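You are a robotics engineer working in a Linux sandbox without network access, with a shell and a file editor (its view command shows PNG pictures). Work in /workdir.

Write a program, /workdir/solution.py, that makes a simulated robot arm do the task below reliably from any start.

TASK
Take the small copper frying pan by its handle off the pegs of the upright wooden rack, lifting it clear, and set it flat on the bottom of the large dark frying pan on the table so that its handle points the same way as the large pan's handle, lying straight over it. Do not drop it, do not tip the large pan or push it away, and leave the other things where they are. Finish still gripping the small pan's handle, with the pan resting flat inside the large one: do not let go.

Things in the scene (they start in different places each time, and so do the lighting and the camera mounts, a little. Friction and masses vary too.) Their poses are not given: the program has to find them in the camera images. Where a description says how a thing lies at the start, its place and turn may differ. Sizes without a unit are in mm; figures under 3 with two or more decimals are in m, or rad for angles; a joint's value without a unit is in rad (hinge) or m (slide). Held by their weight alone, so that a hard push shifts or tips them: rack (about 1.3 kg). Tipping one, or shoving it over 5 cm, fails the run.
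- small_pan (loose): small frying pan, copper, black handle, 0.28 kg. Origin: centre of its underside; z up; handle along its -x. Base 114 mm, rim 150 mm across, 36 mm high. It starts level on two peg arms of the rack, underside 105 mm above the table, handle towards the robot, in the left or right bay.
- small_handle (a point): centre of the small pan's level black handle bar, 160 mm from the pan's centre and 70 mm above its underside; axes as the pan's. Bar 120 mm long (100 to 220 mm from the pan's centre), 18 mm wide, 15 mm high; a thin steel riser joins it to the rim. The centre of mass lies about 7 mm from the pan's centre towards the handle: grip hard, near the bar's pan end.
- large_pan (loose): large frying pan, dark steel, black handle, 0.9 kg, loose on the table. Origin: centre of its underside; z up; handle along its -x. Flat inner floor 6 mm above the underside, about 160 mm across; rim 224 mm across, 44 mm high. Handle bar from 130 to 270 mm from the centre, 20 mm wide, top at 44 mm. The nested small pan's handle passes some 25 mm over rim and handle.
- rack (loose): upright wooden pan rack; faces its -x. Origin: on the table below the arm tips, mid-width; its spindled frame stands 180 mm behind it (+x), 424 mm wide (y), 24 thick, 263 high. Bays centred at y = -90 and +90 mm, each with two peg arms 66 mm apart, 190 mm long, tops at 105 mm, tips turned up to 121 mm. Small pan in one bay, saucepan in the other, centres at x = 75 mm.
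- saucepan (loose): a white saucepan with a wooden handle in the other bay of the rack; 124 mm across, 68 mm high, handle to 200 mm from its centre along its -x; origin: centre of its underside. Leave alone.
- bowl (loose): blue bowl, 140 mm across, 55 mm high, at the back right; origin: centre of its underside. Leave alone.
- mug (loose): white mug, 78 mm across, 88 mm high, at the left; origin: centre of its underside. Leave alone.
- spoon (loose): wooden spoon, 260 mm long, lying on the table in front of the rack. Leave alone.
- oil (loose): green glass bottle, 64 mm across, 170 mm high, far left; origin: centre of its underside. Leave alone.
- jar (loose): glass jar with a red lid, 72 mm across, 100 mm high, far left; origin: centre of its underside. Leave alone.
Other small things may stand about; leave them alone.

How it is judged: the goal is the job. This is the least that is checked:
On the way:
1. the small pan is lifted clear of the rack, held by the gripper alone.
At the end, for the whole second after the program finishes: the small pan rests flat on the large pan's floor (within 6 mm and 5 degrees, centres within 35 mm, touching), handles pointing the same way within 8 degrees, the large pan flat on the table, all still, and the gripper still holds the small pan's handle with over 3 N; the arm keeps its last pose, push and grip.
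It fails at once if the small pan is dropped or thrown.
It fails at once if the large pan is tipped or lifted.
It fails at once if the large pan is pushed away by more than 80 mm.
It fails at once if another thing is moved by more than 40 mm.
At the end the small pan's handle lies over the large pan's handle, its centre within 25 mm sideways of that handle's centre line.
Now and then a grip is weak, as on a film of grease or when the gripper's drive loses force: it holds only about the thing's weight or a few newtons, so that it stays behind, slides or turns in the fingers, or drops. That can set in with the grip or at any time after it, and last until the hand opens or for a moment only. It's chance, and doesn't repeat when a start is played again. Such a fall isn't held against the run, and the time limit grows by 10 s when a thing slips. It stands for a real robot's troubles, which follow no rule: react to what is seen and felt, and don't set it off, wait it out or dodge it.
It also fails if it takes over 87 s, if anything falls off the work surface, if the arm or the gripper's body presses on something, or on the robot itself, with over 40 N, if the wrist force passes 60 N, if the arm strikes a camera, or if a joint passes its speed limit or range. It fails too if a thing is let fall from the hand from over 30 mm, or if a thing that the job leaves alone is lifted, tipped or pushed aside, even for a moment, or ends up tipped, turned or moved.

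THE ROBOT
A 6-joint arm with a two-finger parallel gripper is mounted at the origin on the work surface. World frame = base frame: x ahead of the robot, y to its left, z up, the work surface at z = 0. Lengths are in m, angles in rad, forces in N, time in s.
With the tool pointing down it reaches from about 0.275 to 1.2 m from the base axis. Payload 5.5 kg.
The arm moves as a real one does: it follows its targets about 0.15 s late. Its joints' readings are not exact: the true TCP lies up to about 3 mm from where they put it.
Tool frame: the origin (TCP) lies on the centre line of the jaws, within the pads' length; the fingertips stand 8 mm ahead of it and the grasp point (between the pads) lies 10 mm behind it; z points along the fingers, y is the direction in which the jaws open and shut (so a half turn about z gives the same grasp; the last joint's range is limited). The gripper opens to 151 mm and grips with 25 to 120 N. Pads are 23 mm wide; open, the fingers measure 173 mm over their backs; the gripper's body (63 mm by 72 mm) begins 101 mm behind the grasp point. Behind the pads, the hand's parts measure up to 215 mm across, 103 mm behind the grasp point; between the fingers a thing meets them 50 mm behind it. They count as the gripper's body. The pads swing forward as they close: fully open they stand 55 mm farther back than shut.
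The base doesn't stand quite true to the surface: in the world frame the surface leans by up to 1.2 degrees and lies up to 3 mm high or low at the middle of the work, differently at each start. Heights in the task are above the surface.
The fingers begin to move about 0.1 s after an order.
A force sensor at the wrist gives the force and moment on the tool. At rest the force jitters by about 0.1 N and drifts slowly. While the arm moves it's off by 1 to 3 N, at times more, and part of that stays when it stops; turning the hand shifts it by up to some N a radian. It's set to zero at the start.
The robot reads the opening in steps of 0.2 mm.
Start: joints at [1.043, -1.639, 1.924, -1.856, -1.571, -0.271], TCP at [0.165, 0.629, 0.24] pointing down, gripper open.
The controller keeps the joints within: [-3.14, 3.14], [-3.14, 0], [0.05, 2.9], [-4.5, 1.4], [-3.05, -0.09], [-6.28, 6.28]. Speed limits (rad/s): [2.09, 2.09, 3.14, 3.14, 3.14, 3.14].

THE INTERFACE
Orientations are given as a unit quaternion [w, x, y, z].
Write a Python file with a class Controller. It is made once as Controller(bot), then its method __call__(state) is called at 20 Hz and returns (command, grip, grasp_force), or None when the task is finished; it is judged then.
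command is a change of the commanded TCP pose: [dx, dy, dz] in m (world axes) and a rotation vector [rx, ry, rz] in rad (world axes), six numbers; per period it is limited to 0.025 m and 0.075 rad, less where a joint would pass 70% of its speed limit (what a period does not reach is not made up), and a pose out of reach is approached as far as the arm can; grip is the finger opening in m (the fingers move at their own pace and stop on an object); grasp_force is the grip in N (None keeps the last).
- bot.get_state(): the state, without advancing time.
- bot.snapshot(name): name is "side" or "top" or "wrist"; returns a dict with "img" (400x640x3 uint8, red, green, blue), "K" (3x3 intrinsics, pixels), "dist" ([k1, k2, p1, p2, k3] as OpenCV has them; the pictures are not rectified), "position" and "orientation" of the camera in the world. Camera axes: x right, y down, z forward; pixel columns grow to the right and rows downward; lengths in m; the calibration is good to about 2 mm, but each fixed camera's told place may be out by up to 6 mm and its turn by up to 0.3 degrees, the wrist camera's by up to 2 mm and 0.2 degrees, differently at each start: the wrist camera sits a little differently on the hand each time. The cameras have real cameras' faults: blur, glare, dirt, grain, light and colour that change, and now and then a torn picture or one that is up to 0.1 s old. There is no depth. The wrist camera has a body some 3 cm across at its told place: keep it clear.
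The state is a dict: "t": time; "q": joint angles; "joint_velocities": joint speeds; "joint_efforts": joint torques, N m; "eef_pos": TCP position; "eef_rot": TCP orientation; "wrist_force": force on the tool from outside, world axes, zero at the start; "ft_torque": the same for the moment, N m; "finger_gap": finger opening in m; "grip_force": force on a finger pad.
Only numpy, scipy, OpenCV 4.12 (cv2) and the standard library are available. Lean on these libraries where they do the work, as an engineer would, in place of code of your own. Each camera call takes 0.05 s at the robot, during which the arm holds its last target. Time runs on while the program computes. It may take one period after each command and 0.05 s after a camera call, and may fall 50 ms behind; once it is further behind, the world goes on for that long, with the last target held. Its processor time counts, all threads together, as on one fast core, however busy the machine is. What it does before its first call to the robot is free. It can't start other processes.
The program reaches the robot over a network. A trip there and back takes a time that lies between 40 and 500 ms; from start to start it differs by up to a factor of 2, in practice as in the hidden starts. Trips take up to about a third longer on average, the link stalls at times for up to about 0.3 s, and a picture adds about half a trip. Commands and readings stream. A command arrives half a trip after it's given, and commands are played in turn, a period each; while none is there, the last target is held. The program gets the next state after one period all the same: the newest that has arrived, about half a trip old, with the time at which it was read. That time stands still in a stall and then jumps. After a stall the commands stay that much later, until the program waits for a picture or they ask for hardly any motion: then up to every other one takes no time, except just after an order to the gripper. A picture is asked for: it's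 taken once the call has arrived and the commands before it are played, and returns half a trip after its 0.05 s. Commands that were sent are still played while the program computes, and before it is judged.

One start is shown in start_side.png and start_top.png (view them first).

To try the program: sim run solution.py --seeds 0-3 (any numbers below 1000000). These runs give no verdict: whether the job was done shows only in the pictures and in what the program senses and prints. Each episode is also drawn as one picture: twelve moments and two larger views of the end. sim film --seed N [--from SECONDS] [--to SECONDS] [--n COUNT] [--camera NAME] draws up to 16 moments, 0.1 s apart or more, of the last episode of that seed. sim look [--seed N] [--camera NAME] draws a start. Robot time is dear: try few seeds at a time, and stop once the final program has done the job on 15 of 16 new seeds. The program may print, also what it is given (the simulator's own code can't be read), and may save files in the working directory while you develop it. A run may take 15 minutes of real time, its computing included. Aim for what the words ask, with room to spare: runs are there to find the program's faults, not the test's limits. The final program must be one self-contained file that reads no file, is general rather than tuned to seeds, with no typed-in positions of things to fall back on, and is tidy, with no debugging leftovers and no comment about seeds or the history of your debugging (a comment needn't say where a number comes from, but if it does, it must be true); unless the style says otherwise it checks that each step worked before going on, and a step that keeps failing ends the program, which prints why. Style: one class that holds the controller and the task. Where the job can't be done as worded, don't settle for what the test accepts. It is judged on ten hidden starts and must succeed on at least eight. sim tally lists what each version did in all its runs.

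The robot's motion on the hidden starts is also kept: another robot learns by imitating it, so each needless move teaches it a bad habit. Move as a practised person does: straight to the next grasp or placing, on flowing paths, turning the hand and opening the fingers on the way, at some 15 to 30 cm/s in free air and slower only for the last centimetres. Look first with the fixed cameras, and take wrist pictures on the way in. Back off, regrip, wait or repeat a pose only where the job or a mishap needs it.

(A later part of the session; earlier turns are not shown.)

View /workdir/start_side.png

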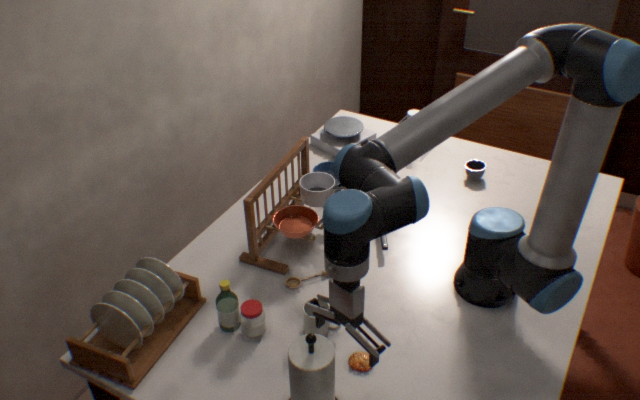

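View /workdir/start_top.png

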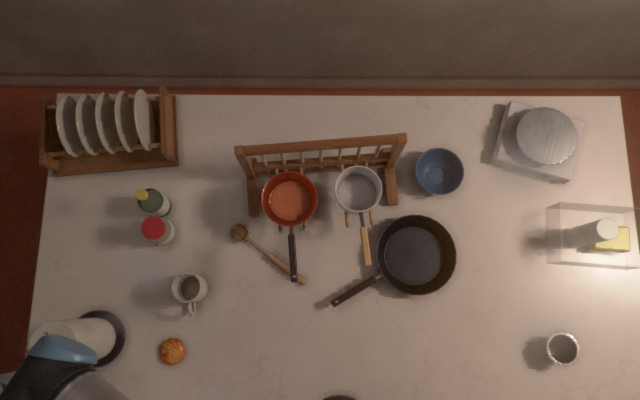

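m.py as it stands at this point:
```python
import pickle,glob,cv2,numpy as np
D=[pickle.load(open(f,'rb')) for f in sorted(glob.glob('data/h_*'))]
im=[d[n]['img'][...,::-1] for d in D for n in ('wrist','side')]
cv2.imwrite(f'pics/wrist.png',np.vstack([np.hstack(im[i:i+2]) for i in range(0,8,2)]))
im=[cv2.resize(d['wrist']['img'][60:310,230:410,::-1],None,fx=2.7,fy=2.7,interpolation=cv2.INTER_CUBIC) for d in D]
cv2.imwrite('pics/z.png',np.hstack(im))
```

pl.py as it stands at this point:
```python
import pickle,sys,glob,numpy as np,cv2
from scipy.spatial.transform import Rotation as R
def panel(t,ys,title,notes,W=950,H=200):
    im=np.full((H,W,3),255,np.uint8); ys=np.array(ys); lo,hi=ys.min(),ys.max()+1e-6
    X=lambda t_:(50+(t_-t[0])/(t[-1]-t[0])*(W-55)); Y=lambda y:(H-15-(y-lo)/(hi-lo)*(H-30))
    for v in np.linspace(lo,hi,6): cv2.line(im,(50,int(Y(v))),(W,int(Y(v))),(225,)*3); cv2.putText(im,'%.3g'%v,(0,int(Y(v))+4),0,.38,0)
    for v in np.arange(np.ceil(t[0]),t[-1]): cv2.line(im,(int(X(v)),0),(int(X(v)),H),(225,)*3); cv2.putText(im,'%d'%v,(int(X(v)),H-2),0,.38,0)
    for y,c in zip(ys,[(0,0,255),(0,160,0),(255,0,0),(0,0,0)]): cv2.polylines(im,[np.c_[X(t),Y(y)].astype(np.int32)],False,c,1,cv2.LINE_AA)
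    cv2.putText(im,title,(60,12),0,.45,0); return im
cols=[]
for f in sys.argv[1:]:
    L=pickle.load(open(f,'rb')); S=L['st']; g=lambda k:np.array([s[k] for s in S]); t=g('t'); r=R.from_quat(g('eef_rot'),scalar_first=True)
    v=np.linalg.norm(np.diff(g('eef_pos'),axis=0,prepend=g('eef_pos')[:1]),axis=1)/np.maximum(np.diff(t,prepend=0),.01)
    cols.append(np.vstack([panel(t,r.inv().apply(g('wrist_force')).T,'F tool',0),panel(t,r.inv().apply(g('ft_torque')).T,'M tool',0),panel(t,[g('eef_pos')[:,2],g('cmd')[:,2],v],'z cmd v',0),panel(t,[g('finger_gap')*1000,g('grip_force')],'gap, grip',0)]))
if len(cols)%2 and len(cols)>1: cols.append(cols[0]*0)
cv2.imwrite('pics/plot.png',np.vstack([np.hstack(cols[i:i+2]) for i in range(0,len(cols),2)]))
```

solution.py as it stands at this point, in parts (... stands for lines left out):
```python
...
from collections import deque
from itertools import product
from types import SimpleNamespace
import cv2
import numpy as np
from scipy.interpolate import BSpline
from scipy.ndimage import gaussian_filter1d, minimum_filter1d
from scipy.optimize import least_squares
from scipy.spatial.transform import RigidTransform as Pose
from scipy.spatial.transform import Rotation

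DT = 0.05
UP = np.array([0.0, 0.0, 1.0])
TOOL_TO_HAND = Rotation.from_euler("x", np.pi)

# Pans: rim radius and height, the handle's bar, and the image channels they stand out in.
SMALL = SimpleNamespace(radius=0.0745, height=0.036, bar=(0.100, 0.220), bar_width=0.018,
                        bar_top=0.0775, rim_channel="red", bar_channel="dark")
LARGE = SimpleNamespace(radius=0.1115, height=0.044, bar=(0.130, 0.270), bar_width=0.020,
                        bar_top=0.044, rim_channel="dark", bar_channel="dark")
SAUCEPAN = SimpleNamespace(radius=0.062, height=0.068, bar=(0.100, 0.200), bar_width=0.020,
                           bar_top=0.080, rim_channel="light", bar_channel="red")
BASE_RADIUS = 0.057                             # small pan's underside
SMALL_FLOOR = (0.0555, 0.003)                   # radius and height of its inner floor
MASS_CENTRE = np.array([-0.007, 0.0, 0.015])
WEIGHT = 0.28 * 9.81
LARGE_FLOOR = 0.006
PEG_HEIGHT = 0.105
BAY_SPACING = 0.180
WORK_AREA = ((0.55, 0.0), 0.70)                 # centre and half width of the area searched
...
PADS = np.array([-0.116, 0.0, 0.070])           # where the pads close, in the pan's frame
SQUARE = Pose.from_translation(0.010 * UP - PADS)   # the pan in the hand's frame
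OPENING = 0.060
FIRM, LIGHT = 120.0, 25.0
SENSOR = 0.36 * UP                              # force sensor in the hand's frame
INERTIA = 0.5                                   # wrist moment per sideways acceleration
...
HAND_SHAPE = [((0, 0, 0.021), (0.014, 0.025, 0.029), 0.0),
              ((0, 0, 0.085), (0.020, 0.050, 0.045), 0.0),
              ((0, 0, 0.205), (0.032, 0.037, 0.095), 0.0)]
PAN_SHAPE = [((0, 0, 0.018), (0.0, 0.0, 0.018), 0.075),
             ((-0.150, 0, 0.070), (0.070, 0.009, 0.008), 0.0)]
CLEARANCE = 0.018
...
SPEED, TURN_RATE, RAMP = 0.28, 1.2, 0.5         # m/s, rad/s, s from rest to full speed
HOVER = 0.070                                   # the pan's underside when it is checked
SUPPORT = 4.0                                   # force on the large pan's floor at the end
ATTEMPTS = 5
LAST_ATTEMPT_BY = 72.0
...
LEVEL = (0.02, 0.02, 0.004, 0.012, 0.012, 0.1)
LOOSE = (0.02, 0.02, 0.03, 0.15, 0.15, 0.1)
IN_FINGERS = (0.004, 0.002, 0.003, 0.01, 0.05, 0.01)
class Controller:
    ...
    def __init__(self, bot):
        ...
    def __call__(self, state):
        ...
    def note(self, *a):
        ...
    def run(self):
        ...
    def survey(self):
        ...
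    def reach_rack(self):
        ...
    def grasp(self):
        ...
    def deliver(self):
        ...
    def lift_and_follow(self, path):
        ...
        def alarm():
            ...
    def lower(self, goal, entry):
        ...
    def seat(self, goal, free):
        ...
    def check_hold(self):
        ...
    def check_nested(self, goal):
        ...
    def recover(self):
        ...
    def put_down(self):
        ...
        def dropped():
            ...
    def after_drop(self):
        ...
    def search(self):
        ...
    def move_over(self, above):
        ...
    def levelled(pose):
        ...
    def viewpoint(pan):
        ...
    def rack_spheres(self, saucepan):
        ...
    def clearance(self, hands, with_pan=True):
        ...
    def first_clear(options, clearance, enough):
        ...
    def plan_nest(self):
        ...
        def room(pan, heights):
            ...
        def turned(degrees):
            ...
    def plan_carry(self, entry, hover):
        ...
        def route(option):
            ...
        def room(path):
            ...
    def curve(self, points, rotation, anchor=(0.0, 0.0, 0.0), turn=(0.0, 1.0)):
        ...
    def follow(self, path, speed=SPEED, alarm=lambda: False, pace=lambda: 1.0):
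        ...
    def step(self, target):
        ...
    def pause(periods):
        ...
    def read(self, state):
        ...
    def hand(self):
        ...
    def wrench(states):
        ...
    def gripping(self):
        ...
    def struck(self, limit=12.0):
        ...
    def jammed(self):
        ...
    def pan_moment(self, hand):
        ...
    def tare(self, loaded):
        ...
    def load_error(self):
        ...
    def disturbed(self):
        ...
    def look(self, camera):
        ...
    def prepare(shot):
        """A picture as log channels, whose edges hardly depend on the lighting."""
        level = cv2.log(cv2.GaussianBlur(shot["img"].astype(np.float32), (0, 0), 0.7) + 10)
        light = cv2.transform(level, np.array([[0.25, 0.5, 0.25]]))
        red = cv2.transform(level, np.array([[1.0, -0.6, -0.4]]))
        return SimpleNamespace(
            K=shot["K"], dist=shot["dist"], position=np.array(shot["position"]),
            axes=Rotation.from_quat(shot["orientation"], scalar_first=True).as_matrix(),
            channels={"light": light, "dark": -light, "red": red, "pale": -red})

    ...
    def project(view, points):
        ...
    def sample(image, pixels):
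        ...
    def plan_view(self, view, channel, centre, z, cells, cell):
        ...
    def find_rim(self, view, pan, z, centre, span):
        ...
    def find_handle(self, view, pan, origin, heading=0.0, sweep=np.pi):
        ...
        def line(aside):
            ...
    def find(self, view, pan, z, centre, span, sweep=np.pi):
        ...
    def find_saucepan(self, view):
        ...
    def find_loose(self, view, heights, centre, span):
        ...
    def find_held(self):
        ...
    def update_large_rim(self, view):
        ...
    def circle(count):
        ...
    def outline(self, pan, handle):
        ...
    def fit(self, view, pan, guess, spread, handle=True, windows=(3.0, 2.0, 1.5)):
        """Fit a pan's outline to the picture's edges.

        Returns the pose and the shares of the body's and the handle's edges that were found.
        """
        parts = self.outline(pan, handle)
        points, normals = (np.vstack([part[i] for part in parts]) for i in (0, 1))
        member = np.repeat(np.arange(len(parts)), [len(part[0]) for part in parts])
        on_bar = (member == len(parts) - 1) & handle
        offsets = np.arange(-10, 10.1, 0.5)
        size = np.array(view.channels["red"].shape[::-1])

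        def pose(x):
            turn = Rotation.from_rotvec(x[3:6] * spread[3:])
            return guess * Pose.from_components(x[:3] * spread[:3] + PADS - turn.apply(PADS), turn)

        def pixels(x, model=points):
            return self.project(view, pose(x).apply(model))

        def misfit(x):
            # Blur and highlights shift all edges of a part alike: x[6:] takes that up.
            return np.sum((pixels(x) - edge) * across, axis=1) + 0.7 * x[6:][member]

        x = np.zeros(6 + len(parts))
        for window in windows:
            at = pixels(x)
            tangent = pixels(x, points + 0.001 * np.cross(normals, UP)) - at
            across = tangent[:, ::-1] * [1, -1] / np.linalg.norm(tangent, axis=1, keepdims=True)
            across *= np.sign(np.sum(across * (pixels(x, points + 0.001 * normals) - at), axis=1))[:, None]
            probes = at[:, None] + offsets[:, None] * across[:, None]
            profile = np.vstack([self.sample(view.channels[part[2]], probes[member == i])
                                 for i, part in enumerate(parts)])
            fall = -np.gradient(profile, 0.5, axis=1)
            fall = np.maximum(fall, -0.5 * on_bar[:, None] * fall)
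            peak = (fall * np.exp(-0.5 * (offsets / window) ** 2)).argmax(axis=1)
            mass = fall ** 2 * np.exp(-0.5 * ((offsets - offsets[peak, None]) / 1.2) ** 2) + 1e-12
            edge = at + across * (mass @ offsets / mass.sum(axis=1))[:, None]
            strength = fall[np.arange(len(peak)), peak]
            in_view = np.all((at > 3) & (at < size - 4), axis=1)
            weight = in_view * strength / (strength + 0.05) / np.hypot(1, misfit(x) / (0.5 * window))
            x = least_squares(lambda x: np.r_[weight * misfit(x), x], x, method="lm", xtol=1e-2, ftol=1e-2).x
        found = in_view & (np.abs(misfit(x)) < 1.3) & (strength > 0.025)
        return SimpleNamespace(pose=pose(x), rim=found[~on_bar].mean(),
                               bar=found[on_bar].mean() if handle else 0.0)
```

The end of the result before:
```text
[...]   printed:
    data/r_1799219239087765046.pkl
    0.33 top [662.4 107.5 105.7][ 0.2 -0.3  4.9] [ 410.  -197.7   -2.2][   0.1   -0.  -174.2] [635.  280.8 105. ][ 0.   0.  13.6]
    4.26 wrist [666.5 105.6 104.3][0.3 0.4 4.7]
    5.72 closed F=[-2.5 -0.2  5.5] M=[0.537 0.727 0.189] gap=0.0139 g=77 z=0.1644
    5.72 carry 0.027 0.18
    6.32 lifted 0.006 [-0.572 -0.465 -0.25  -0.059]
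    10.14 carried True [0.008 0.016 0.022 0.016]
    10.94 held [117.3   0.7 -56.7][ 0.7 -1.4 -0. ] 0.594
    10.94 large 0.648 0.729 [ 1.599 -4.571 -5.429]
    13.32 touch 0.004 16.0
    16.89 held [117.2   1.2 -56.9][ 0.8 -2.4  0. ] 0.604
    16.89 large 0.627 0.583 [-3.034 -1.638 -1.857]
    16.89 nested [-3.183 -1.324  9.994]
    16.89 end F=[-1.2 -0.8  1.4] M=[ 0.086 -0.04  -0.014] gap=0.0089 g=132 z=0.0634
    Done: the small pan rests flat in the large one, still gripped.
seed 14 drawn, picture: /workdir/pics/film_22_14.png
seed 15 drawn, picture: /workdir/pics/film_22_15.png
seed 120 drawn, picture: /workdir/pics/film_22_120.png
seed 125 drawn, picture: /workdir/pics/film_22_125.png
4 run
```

```bash
cd /workdir; cat > notes.py <<'E'
import pickle,sys
for f in sys.argv[2:]:
    print(f)
    for t,tag,l in pickle.load(open(f,'rb'))['notes']:
        if tag in sys.argv[1].split(','): print('  ',l)
E
python3 notes.py find,nest,seat data/r_* | awk 'NR%2==0 || !/seat/'; sed -i "s/panel(t,\[g('finger_gap')\*1000,g('grip_force')\],'gap, grip',0)/panel(t,[g('load'),g('grip_force')\/400,g('finger_gap')],'load, grip',0)/" pl.py; python3 pl.py data/r_*
cat > ov.py <<'E'
import pickle,sys,cv2,numpy as np
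rows=[]
for f in sys.argv[1:]:
    ims=[s[1]['img'][:,110:530,::-1] for s in pickle.load(open(f,'rb'))['shots'][1:]]
    while len(ims)%4: ims.append(ims[0]*0)
    rows+=[np.hstack(ims[i:i+4]) for i in range(0,len(ims),4)]
cv2.imwrite('pics/z.png',np.vstack(rows))
E
python3 ov.py data/r_*
```

View /workdir/pics/plot.png

View /workdir/pics/z.png

View /workdir/pics/film_22_125.png

```text
data/r_1799219238972155234.pkl
   0.19 find 0.77 0.307 1.0 0.811
   0.19 find 0.725 0.72 0.896 1.0
   4.41 find 0.59 0.646 0.927 1.0
   5.75 nest [0. 0. 6.][0. 0. 0.] 0.062 0.039
   8.73 nest [0. 0. 6.][0. 0. 0.] 0.064 0.04
   10.74 seat 5.242 [-34.966 -19.513] [-0.172  0.172] 5.204
   10.84 seat 8.683 [-56.54  -20.421] [-0.204  0.491] 5.735
   10.94 seat 11.345 [-51.86  -35.342] [-0.315  0.502] 6.14
   11.03 seat 7.567 [-31.938 -31.876] [-0.431  0.489] 5.965
   11.14 seat 2.754 [ 23.561 -12.132] [-0.307  0.297] 5.705
   11.21 seat 1.386 [ 76.639 -18.873] [-0.313  0.136] 5.063
   11.33 seat 1.68 [74.638  6.995] [-0.253  0.17 ] 5.053
   11.43 seat 1.898 [38.46  48.197] [-0.214  0.142] 5.013
   11.54 seat 6.102 [-29.183 -30.671] [-0.261  0.309] 5.414
   11.62 seat 7.744 [-48.842 -20.8  ] [-0.417  0.323] 5.828
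   11.70 seat 8.279 [-38.466 -33.434] [-0.382  0.294] 5.997
   11.84 seat 5.224 [-26.569 -36.216] [-0.333  0.277] 5.912
   11.94 seat 1.727 [ 55.488 -10.569] [-0.464  0.312] 5.306
   12.03 seat 1.378 [20.996 10.236] [-0.344  0.26 ] 5.156
   12.14 seat 1.544 [34.039 14.679] [-0.355  0.282] 5.272
   12.23 seat 2.781 [-20.203  43.399] [-0.327  0.272] 5.1
   12.33 seat 5.935 [-40.907 -30.145] [-0.404  0.308] 5.462
   12.43 seat 6.121 [-44.553 -32.712] [-0.401  0.308] 5.718
   12.54 seat 6.575 [-32.297 -31.404] [-0.394  0.292] 5.883
   12.62 seat 3.855 [-35.153 -20.857] [-0.386  0.299] 5.7
   12.72 seat 1.903 [39.854  2.231] [-0.384  0.299] 5.248
   12.93 seat 2.055 [37.455 25.746] [-0.378  0.287] 5.229
   13.03 seat 2.825 [-6.305 15.263] [-0.39  0.31] 5.193
   13.14 seat 5.959 [-43.979 -28.37 ] [-0.393  0.307] 5.425
   13.23 seat 6.414 [-46.623 -32.642] [-0.416  0.296] 5.818
   13.32 seat 5.939 [-34.978 -32.334] [-0.422  0.302] 5.775
   13.40 seat 3.208 [ -1.242 -28.053] [-0.417  0.298] 5.506
   13.53 seat 1.884 [61.987  0.367] [-0.41   0.299] 5.178
   13.63 seat 1.634 [80.486 16.284] [-0.395  0.304] 5.092
   13.73 seat 2.221 [48.771 24.431] [-0.41   0.301] 5.15
   13.84 seat 5.394 [-20.573 -19.793] [-0.414  0.303] 5.311
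   13.94 seat 6.392 [-40.883 -23.481] [-0.436  0.3  ] 5.737
   14.04 seat 6.395 [-39.478 -27.141] [-0.442  0.294] 5.822
   14.13 seat 3.976 [-30.665   2.349] [-0.438  0.291] 5.712
   14.23 seat 1.955 [14.106 63.227] [-0.401  0.297] 5.143
   14.33 seat 1.593 [49.582 24.83 ] [-0.414  0.3  ] 5.127
   14.43 seat 1.861 [24.644 65.825] [-0.418  0.3  ] 5.176
   14.52 seat 3.438 [-32.412  27.204] [-0.401  0.301] 5.125
   14.64 seat 6.168 [-50.698 -13.756] [-0.423  0.296] 5.574
data/r_1799219239028944828.pkl
   0.22 find 0.718 0.731 0.906 1.0
   0.22 find 0.68 0.473 0.979 0.865
   3.95 find 0.694 0.907 0.729 1.0
   5.35 nest [ 8. -8.  6.][ 0.  0. 45.] 0.007 0.025
   8.69 nest [ 8. -8.  6.][ 0.  0. 45.] 0.01 0.023
   11.92 seat 2.535 [276.004   9.8  ] [0. 0.] 1.942
   12.03 seat 4.74 [20.575 44.881] [ 0.06  -0.022] 3.527
   12.13 seat 7.895 [17.616 44.364] [ 0.403 -0.247] 3.24
   12.20 seat 10.133 [23.37  43.831] [ 0.529 -0.295] 3.462
   12.32 seat 5.853 [12.447 19.975] [ 0.338 -0.3  ] 3.547
   12.42 seat 3.655 [12.724 23.992] [ 0.121 -0.142] 3.361
   12.52 seat 2.317 [12.638 38.765] [ 0.417 -0.263] 2.925
   12.62 seat 1.269 [-11.273   8.871] [ 0.503 -0.318] 2.84
   12.72 seat 2.958 [14.499 -0.909] [ 0.32  -0.224] 3.064
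   12.82 seat 4.318 [11.988 13.106] [ 0.264 -0.205] 3.305
   12.93 seat 5.022 [22.729 37.147] [ 0.501 -0.406] 3.027
data/r_1799219239087765046.pkl
   0.33 find 0.759 0.831 0.948 1.0
   0.33 find 0.834 0.682 1.0 1.0
   4.26 find 0.715 0.828 0.938 1.0
   5.72 nest [0. 0. 6.][ 0.  0. -0.] 0.196 0.196
   10.94 nest [0. 0. 6.][ 0.  0. -0.] 0.2 0.2
   13.37 seat 3.179 [78.974 55.123] [0.172 0.172] 1.103
   13.47 seat 5.263 [64.864 37.203] [ 0.29  -0.172] 1.44
   13.57 seat 6.538 [67.357 28.481] [ 0.24  -0.301] 1.572
   13.66 seat 7.647 [62.037 30.946] [ 0.251 -0.309] 1.568
   13.78 seat 7.492 [63.538 28.258] [ 0.198 -0.328] 1.724
   13.87 seat 5.607 [54.05  31.288] [ 0.52  -0.266] 1.443
   13.98 seat 3.963 [80.975  2.12 ] [ 0.358 -0.484] 1.385
   14.04 seat 3.461 [81.407  5.19 ] [ 0.291 -0.545] 1.211
   14.18 seat 2.812 [79.877  8.176] [ 0.248 -0.606] 1.19
   14.28 seat 2.973 [60.983 37.41 ] [ 0.488 -0.584] 1.061
   14.33 seat 3.185 [37.006 49.807] [ 0.832 -0.529] 0.799
   14.47 seat 3.72 [52.527 17.301] [ 0.712 -0.672] 0.951
   14.57 seat 4.036 [64.327 18.088] [ 0.485 -0.825] 0.974
   14.66 seat 4.04 [57.795  1.112] [ 0.325 -0.891] 0.976
   14.78 seat 4.3 [64.609 29.397] [ 0.532 -0.876] 0.881
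   14.87 seat 4.392 [27.505 38.225] [ 0.876 -0.805] 0.651
   14.97 seat 3.964 [32.502 39.022] [ 1.127 -0.865] 0.517
   15.06 seat 3.949 [33.982 25.925] [ 0.922 -1.015] 0.581
   15.18 seat 3.813 [31.303 -4.361] [ 0.578 -0.921] 0.929
   15.27 seat 3.9 [53.943  4.87 ] [ 0.554 -1.063] 0.707
   15.37 seat 4.435 [29.952 29.233] [ 0.892 -1.089] 0.495
   15.47 seat 4.628 [37.763 30.968] [ 1.236 -1.068] 0.456
   15.57 seat 3.921 [52.239 15.247] [ 1.131 -1.223] 0.383
   15.66 seat 3.617 [ 47.153 -11.17 ] [ 0.787 -1.22 ] 0.572
   15.78 seat 3.857 [42.417 -3.817] [ 0.611 -1.189] 0.579
   15.82 seat 3.793 [ 29.32  -15.941] [ 0.712 -1.356] 0.312
   15.96 seat 3.697 [40.269 21.506] [ 0.875 -1.142] 0.369
   16.07 seat 3.74 [67.091 31.193] [ 1.219 -1.395] -0.001
   16.17 seat 3.867 [44.011 -8.044] [ 1.02  -1.533] 0.26
   16.27 seat 4.119 [33.818  2.906] [ 0.677 -1.424] 0.39
   16.38 seat 4.238 [ 25.192 -15.365] [ 0.738 -1.325] 0.472
data/r_1799219239176377078.pkl
   0.22 find 0.743 0.809 0.969 1.0
   0.22 find 0.834 0.789 1.0 1.0
   3.72 find 0.725 0.869 0.979 1.0
   5.08 nest [0. 0. 6.][0. 0. 0.] 0.147 0.12
   9.51 nest [0. 0. 6.][0. 0. 0.] 0.146 0.119
   11.30 seat 3.997 [53.429 -8.687] [-0.162 -0.172] 8.2
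   11.40 seat 7.175 [ 55.051 -21.294] [-0.144 -0.516] 8.47
   11.49 seat 9.394 [ 48.285 -19.837] [-0.29  -0.602] 8.644
   11.59 seat 8.151 [ 41.074 -19.577] [-0.231 -0.679] 8.693
   11.71 seat 4.919 [ 27.895 -24.052] [-0.407 -0.623] 8.523
   11.81 seat 3.212 [17.24   3.066] [-0.222 -0.622] 8.399
   11.91 seat 1.998 [10.848  5.259] [-0.239 -0.602] 8.263
   12.00 seat 2.392 [26.557 -0.555] [-0.302 -0.631] 8.179
   12.10 seat 2.978 [33.246  8.905] [-0.287 -0.712] 8.112
   12.21 seat 3.656 [25.116 -6.25 ] [-0.278 -0.871] 8.036
```

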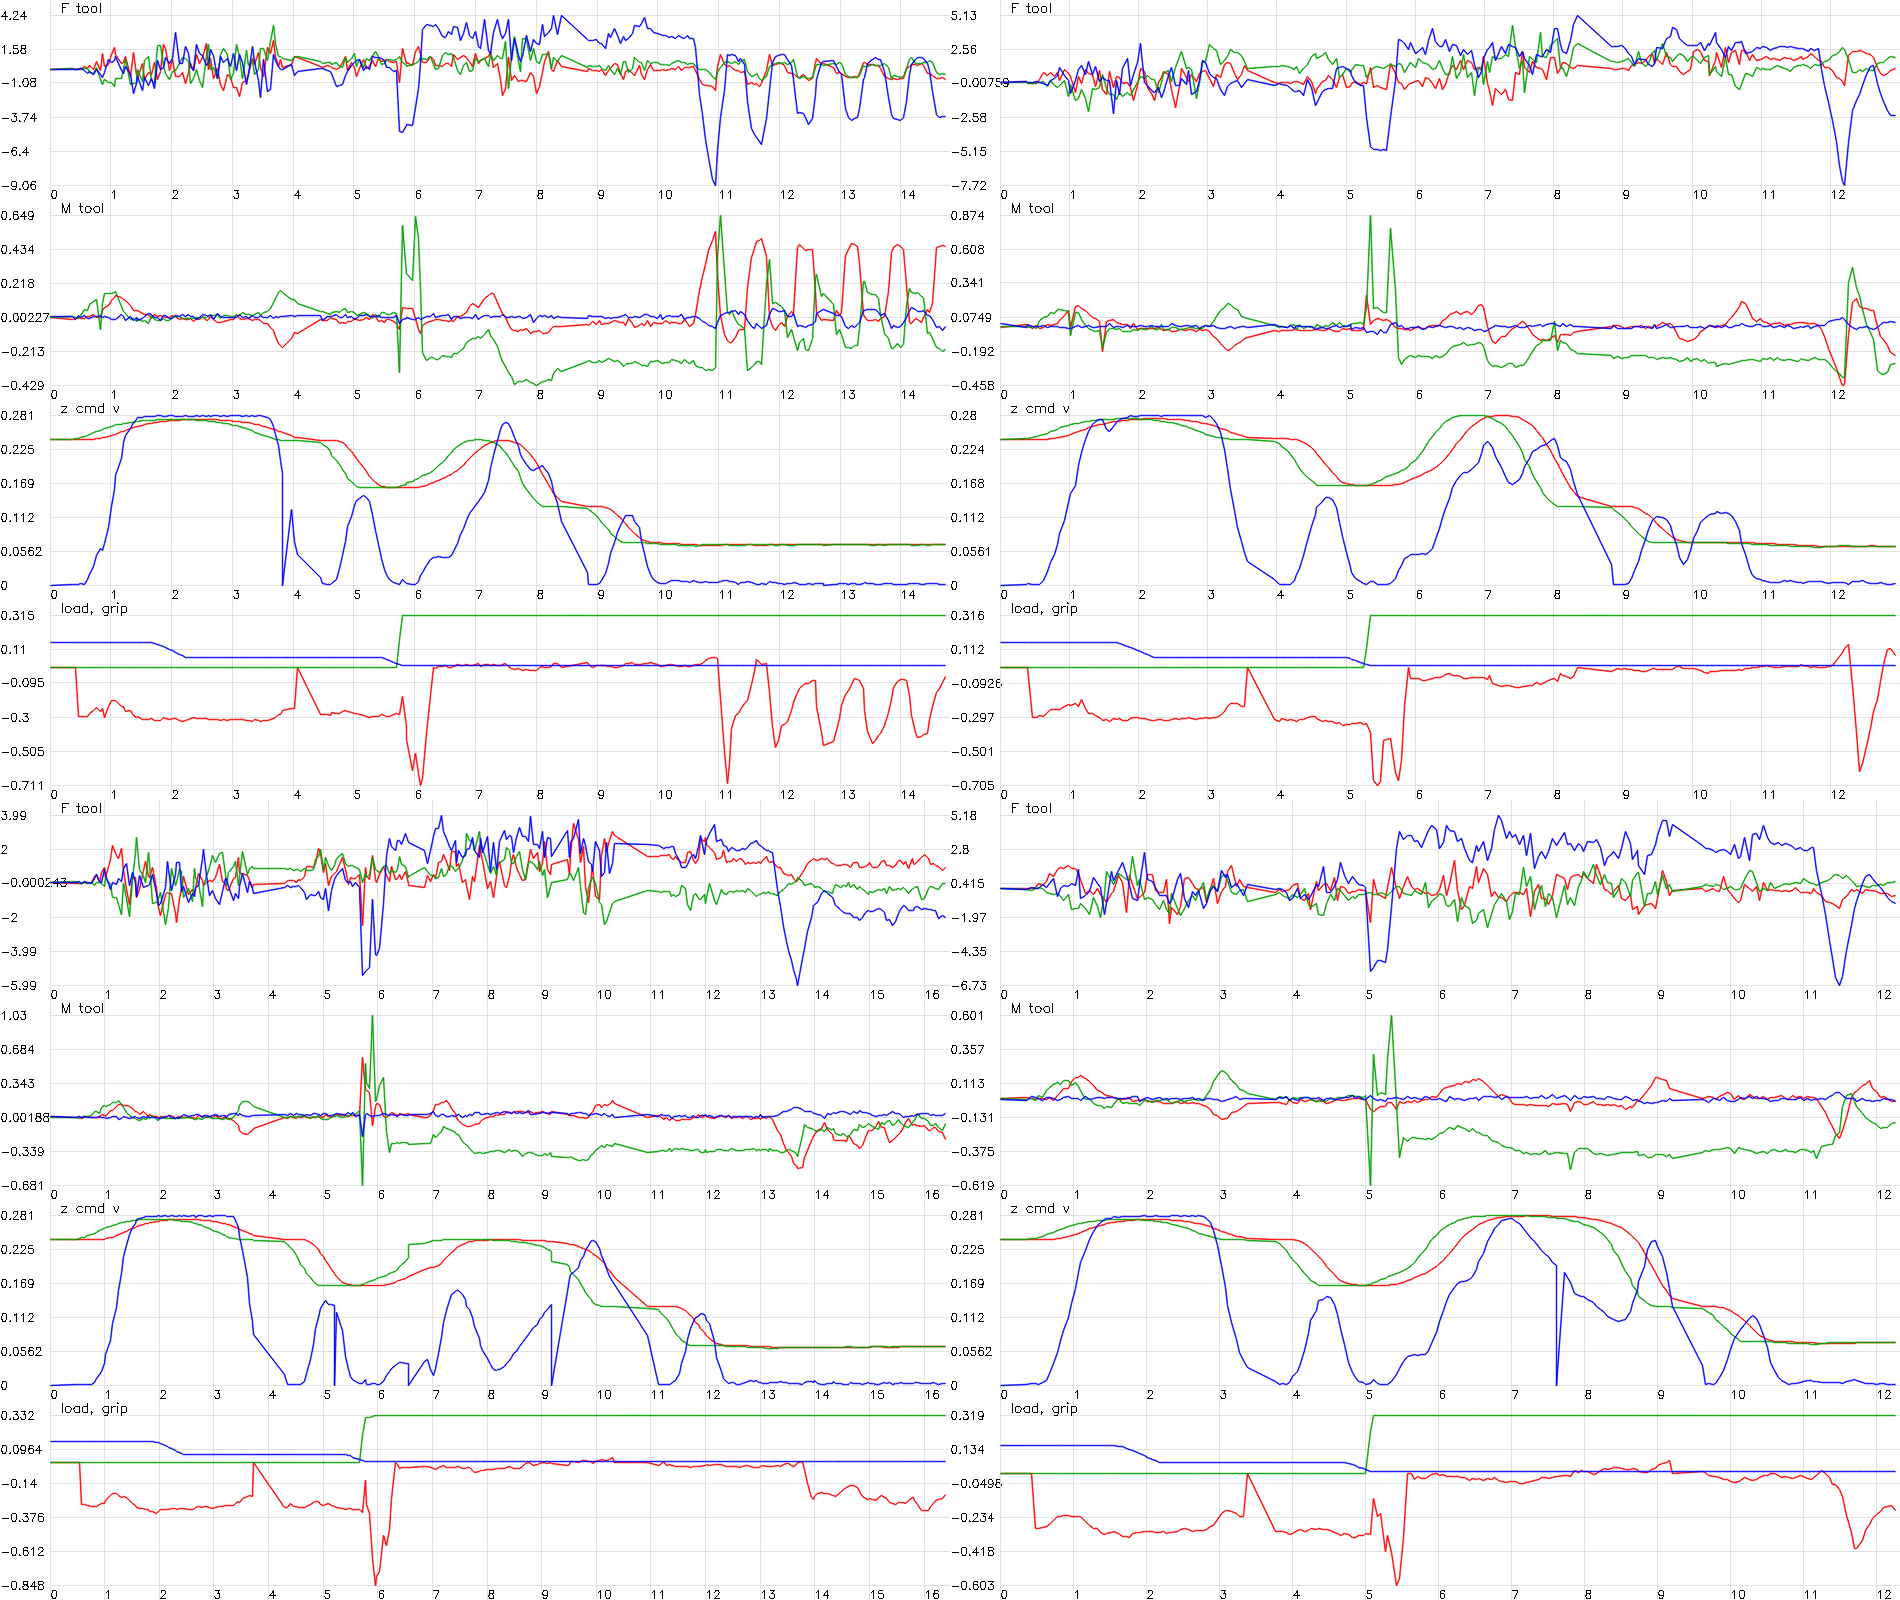

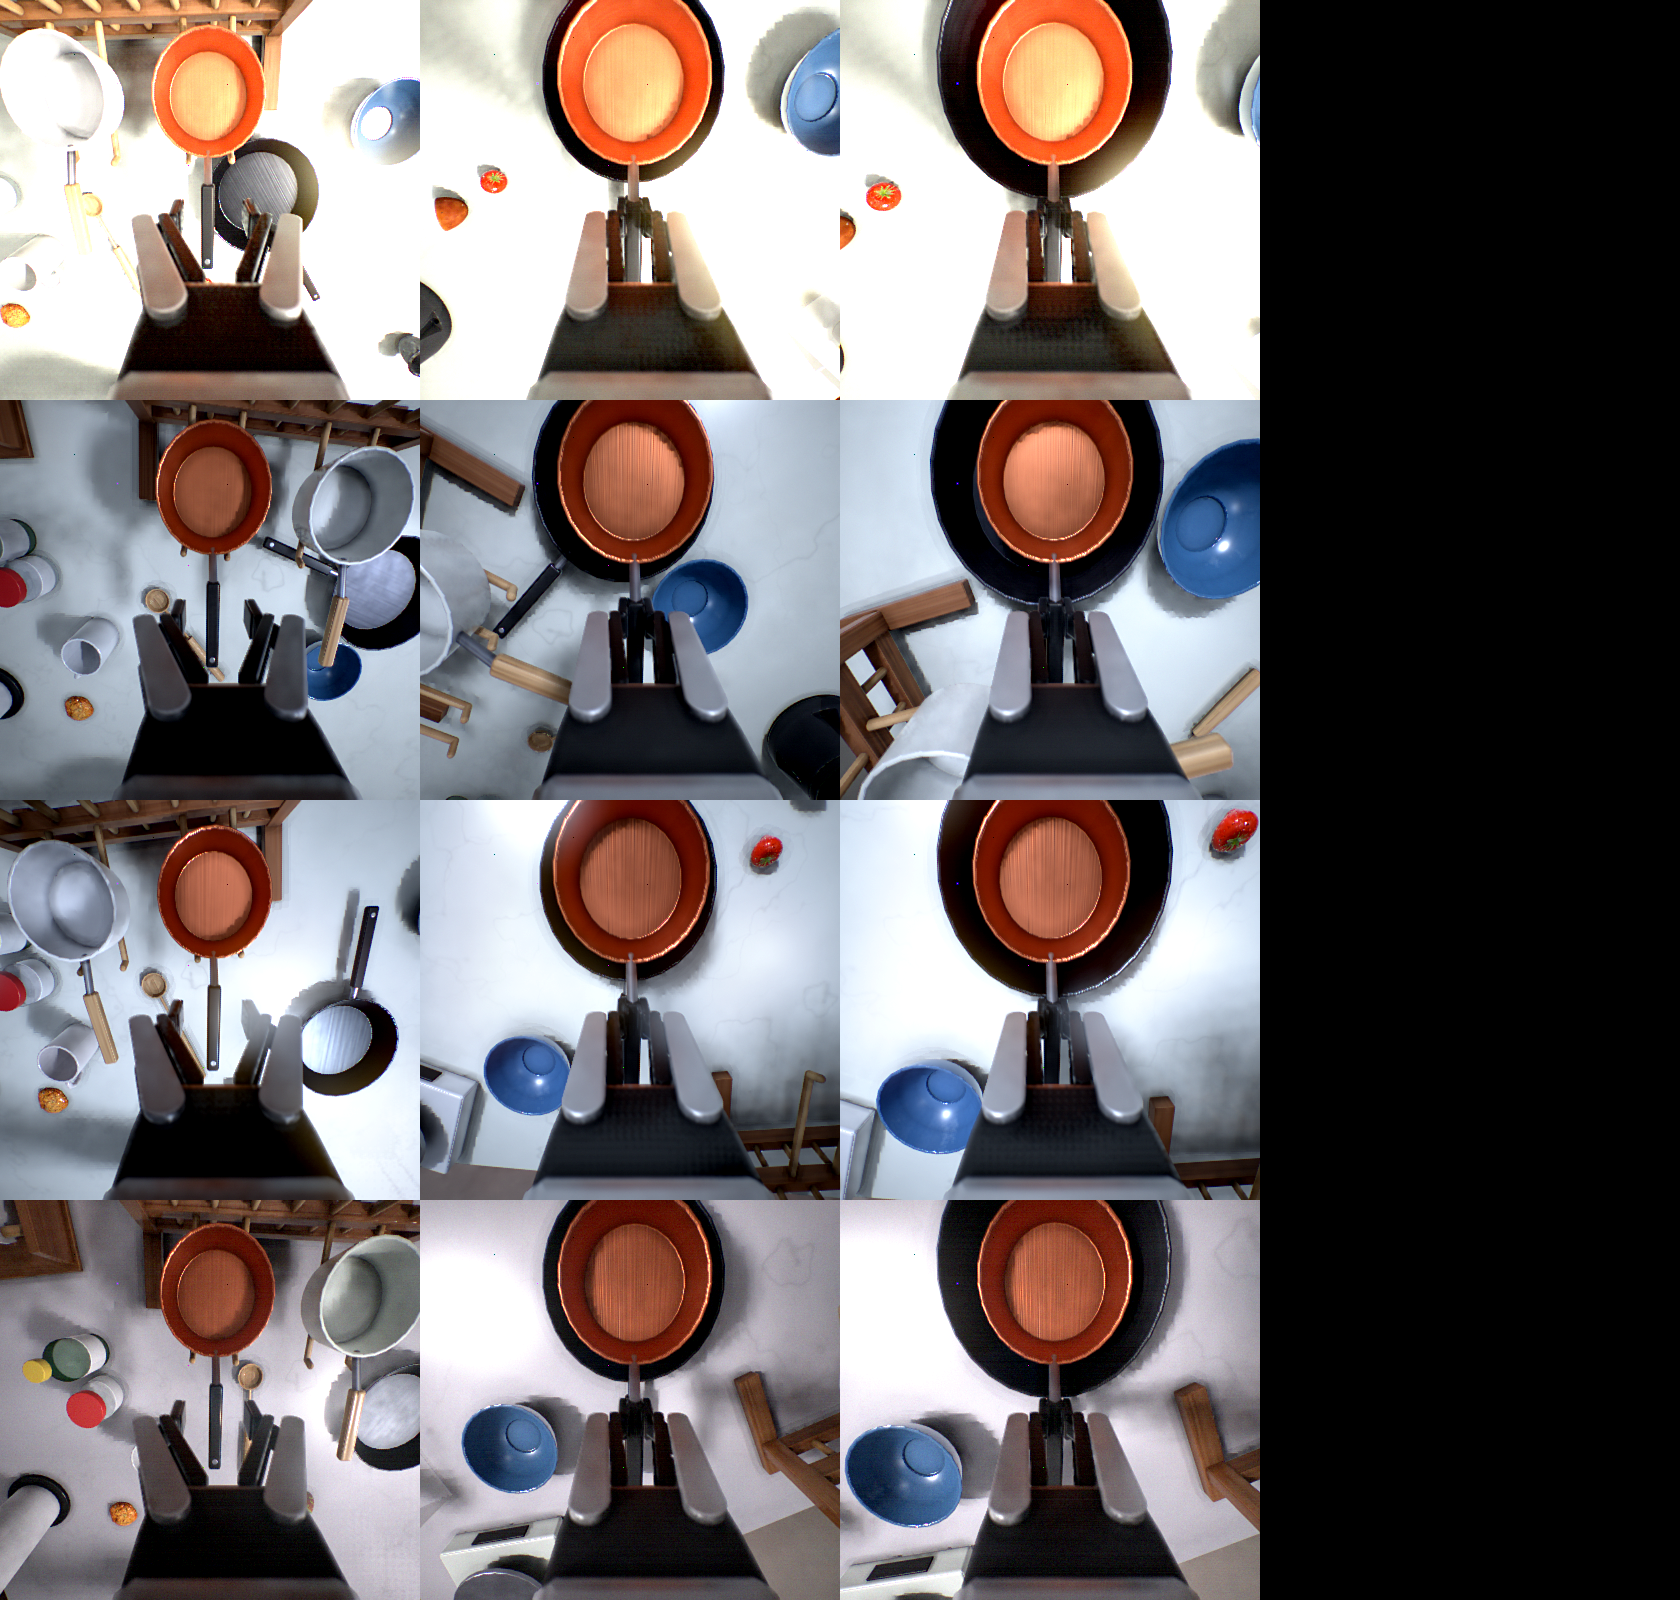

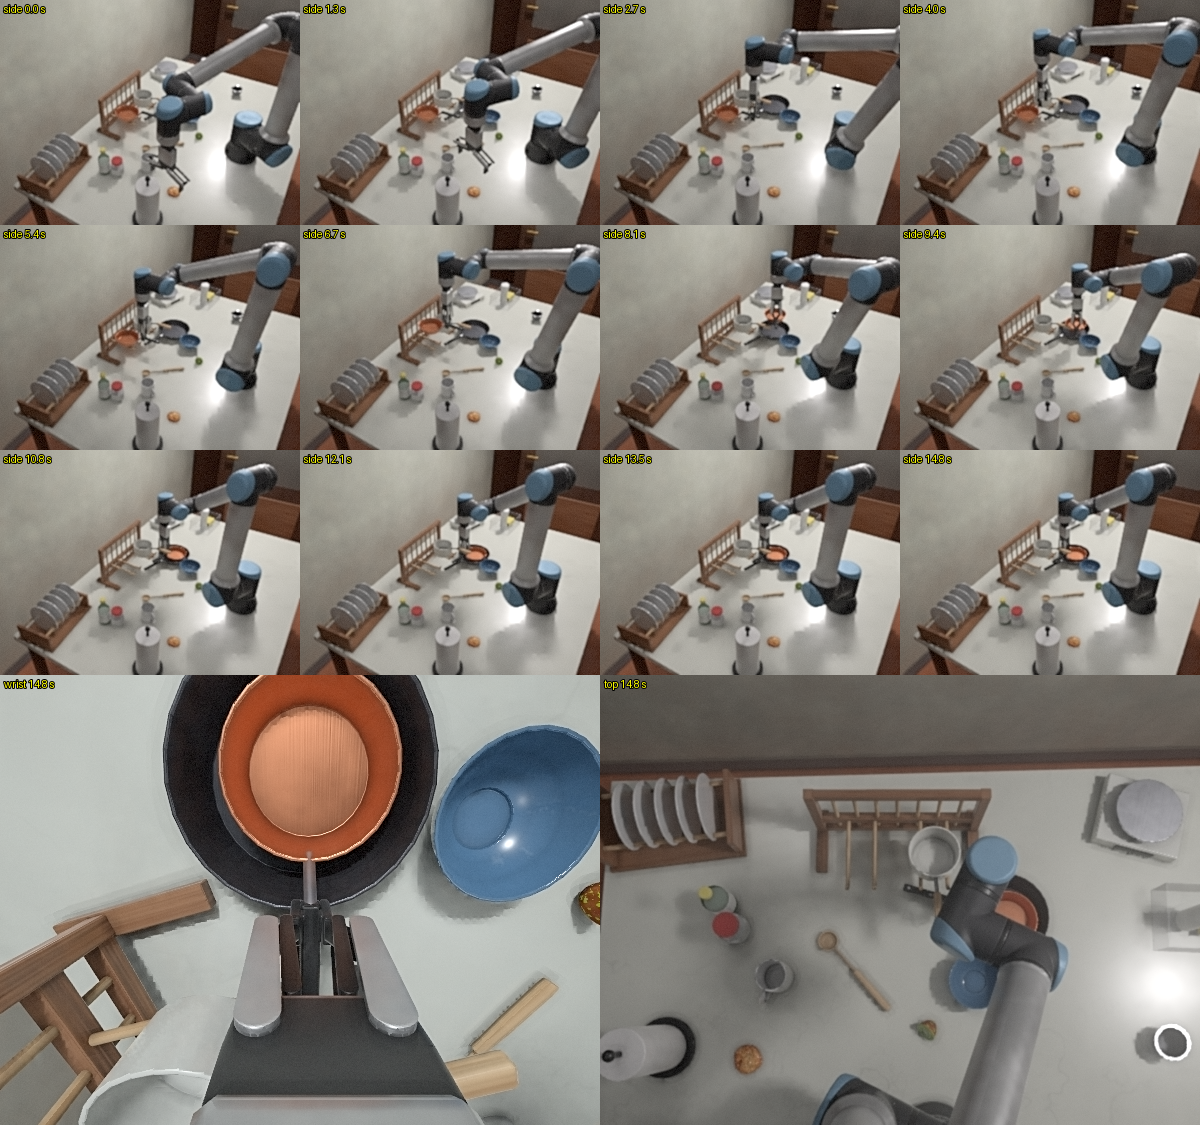

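```bash
cd /workdir; cat > t2.py <<'E'
import pickle,glob,numpy as np
from solution import *
np.set_printoptions(precision=1,suppress=True,linewidth=200,sign=' ')
c=Controller(None)
c0=pickle.load(open(sorted(glob.glob('data/p_*'))[0],'rb'))
H0=Pose.from_components(c0['state']['eef_pos'],Rotation.from_quat(c0['state']['eef_rot'],scalar_first=True)*TOOL_TO_HAND)
cam=lambda s:Pose.from_components(s['position'],Rotation.from_quat(s['orientation'],scalar_first=True))
X=cam(c0['wrist']).inv()*H0
A=[]
for f in sorted(glob.glob('old/r_*')+glob.glob('data/r_*')):
    sh=[s[1] for s in pickle.load(open(f,'rb'))['shots']]
    if len(sh)>5: continue
    h=cam(sh[1])*X; p=c.find(c.prepare(sh[1]),SMALL,.105,(h*SQUARE).translation,.04,.6)
    o=[p.translation[2]*1e3]
    for s in sh[-2:]:
        h=cam(s)*X;v=c.prepare(s); r=c.fit(v,SMALL,h*SQUARE,IN_FINGERS,handle=False); q=h.inv()*r.pose
        c.large=c.levelled(h*SQUARE); c.large=Pose.from_components(c.large.translation*[1,1,0],c.large.rotation); c.update_large_rim(v)
        o+=[*(q.translation*1e3),np.degrees(q.rotation.as_rotvec()[1]),r.rim*100,c.large.translation[2]*1e3]
    o+=[((h*SQUARE).translation[2]-.006)*1e3]
    print(np.array(o)); A.append(o)
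print(np.mean(A,0));print(np.std(A,0))
E
python3 t2.py
python3 - <<'E'
s=open('solution.py').read()
def rep(a,b):
    global s
    assert s.count(a)==1,(s.count(a),a); s=s.replace(a,b)
rep('"red": red, "pale": -red}','"red": red, "pale": -red,\n                      "copper": np.tanh(red)}')
rep('bar_top=0.0775, rim_channel="red"','bar_top=0.0775, rim_channel="copper"')
rep('''            mass = fall ** 2 * np.exp(''','''            # An edge lies where brightness, not its logarithm, changes fastest.
            gain = np.where(on_dark[:, None], np.exp(-profile), 1.0)
            mass = (gain * fall) ** 2 * np.exp(''')
rep('''        offsets = np.arange(-10''','''        on_dark = np.array([part[2] == "dark" for part in parts])[member]
        offsets = np.arange(-10''')
open('solution.py','w').write(s)
E
python3 t2.py
```

```text
[100.8 115.2   0.4 -60.2   2.4  55.2  -3.1 115.5   0.6 -58.7   1.3  58.3  -1.7  -0.5]
[103.5 115.2  -0.  -56.3  -0.8  89.6  -3.2 115.8  -0.5 -55.2  -0.8  85.4  -4.5  -2.7]
[104.3 117.3   1.4 -58.2  -1.   58.3  -7.2 117.2   1.2 -56.7  -2.5  59.4  -5.9  -5.6]
[104.8 114.   -0.7 -57.2  -0.5  88.5  -1.4 114.7  -0.7 -56.1  -1.1  89.6   0.2   2.2]
[105.1 113.7  -0.2 -57.2  -0.3  79.2   1.3 115.3  -0.4 -54.7  -1.4  79.2   0.7   4.6]
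[102.4 115.   -1.2 -57.6  -1.7  89.6  -2.6 117.1  -0.9 -56.   -1.8  75.   -1.9  -1.4]
[104.9 114.1  -0.4 -60.8   1.9  74.   -1.4 115.7  -0.2 -57.8   0.1  74.   -0.8   1. ]
[105.4 113.7   1.  -58.9   0.5  88.5  -2.2 115.5   0.2 -56.3  -0.4  88.5  -2.2   1.5]
[103.9 114.8   0.  -58.3   0.1  77.9  -2.5 115.8  -0.1 -56.4  -0.8  76.2  -2.   -0.1]
[  1.5   1.1   0.8   1.4   1.4  13.3   2.2   0.8   0.7   1.2   1.1  11.4   2.1   3. ]
[101.3 114.8   0.4 -59.3   1.4  57.3  -1.4 115.5   0.5 -59.1   1.   51.   -0.9  -0.5]
[105.6 115.2  -0.  -56.2  -0.9  89.6  -1.5 115.7  -0.5 -55.1  -0.8  85.4  -3.3  -2.7]
[105.  117.2   1.9 -57.3  -1.3  65.6  -5.6 117.    2.5 -53.9  -3.7  78.1  -5.   -5.6]
[105.1 114.   -0.7 -57.   -0.5  88.5   0.1 114.7  -0.7 -55.9  -1.1  89.6   0.9   2.2]
[105.3 113.7  -0.1 -56.8  -0.4  78.1   2.9 115.2  -0.4 -54.3  -1.5  78.1   1.7   4.6]
[102.9 114.9  -1.1 -57.2  -1.8  89.6  -1.1 116.5  -1.1 -54.1  -3.2  87.5  -0.8  -1.4]
[105.3 113.2  -0.4 -58.2  -0.6  85.4   0.5 115.   -0.2 -55.8  -1.6  86.5   1.    1. ]
[106.2 113.7   1.  -58.7   0.5  88.5  -0.2 115.5   0.2 -56.2  -0.4  88.5  -1.2   1.5]
[104.6 114.6   0.1 -57.6  -0.4  80.3  -0.8 115.6   0.  -55.5  -1.4  80.6  -0.9  -0.1]
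[  1.5   1.2   0.9   1.    0.9  11.6   2.3   0.7   1.    1.6   1.4  11.9   2.1   3. ]
```

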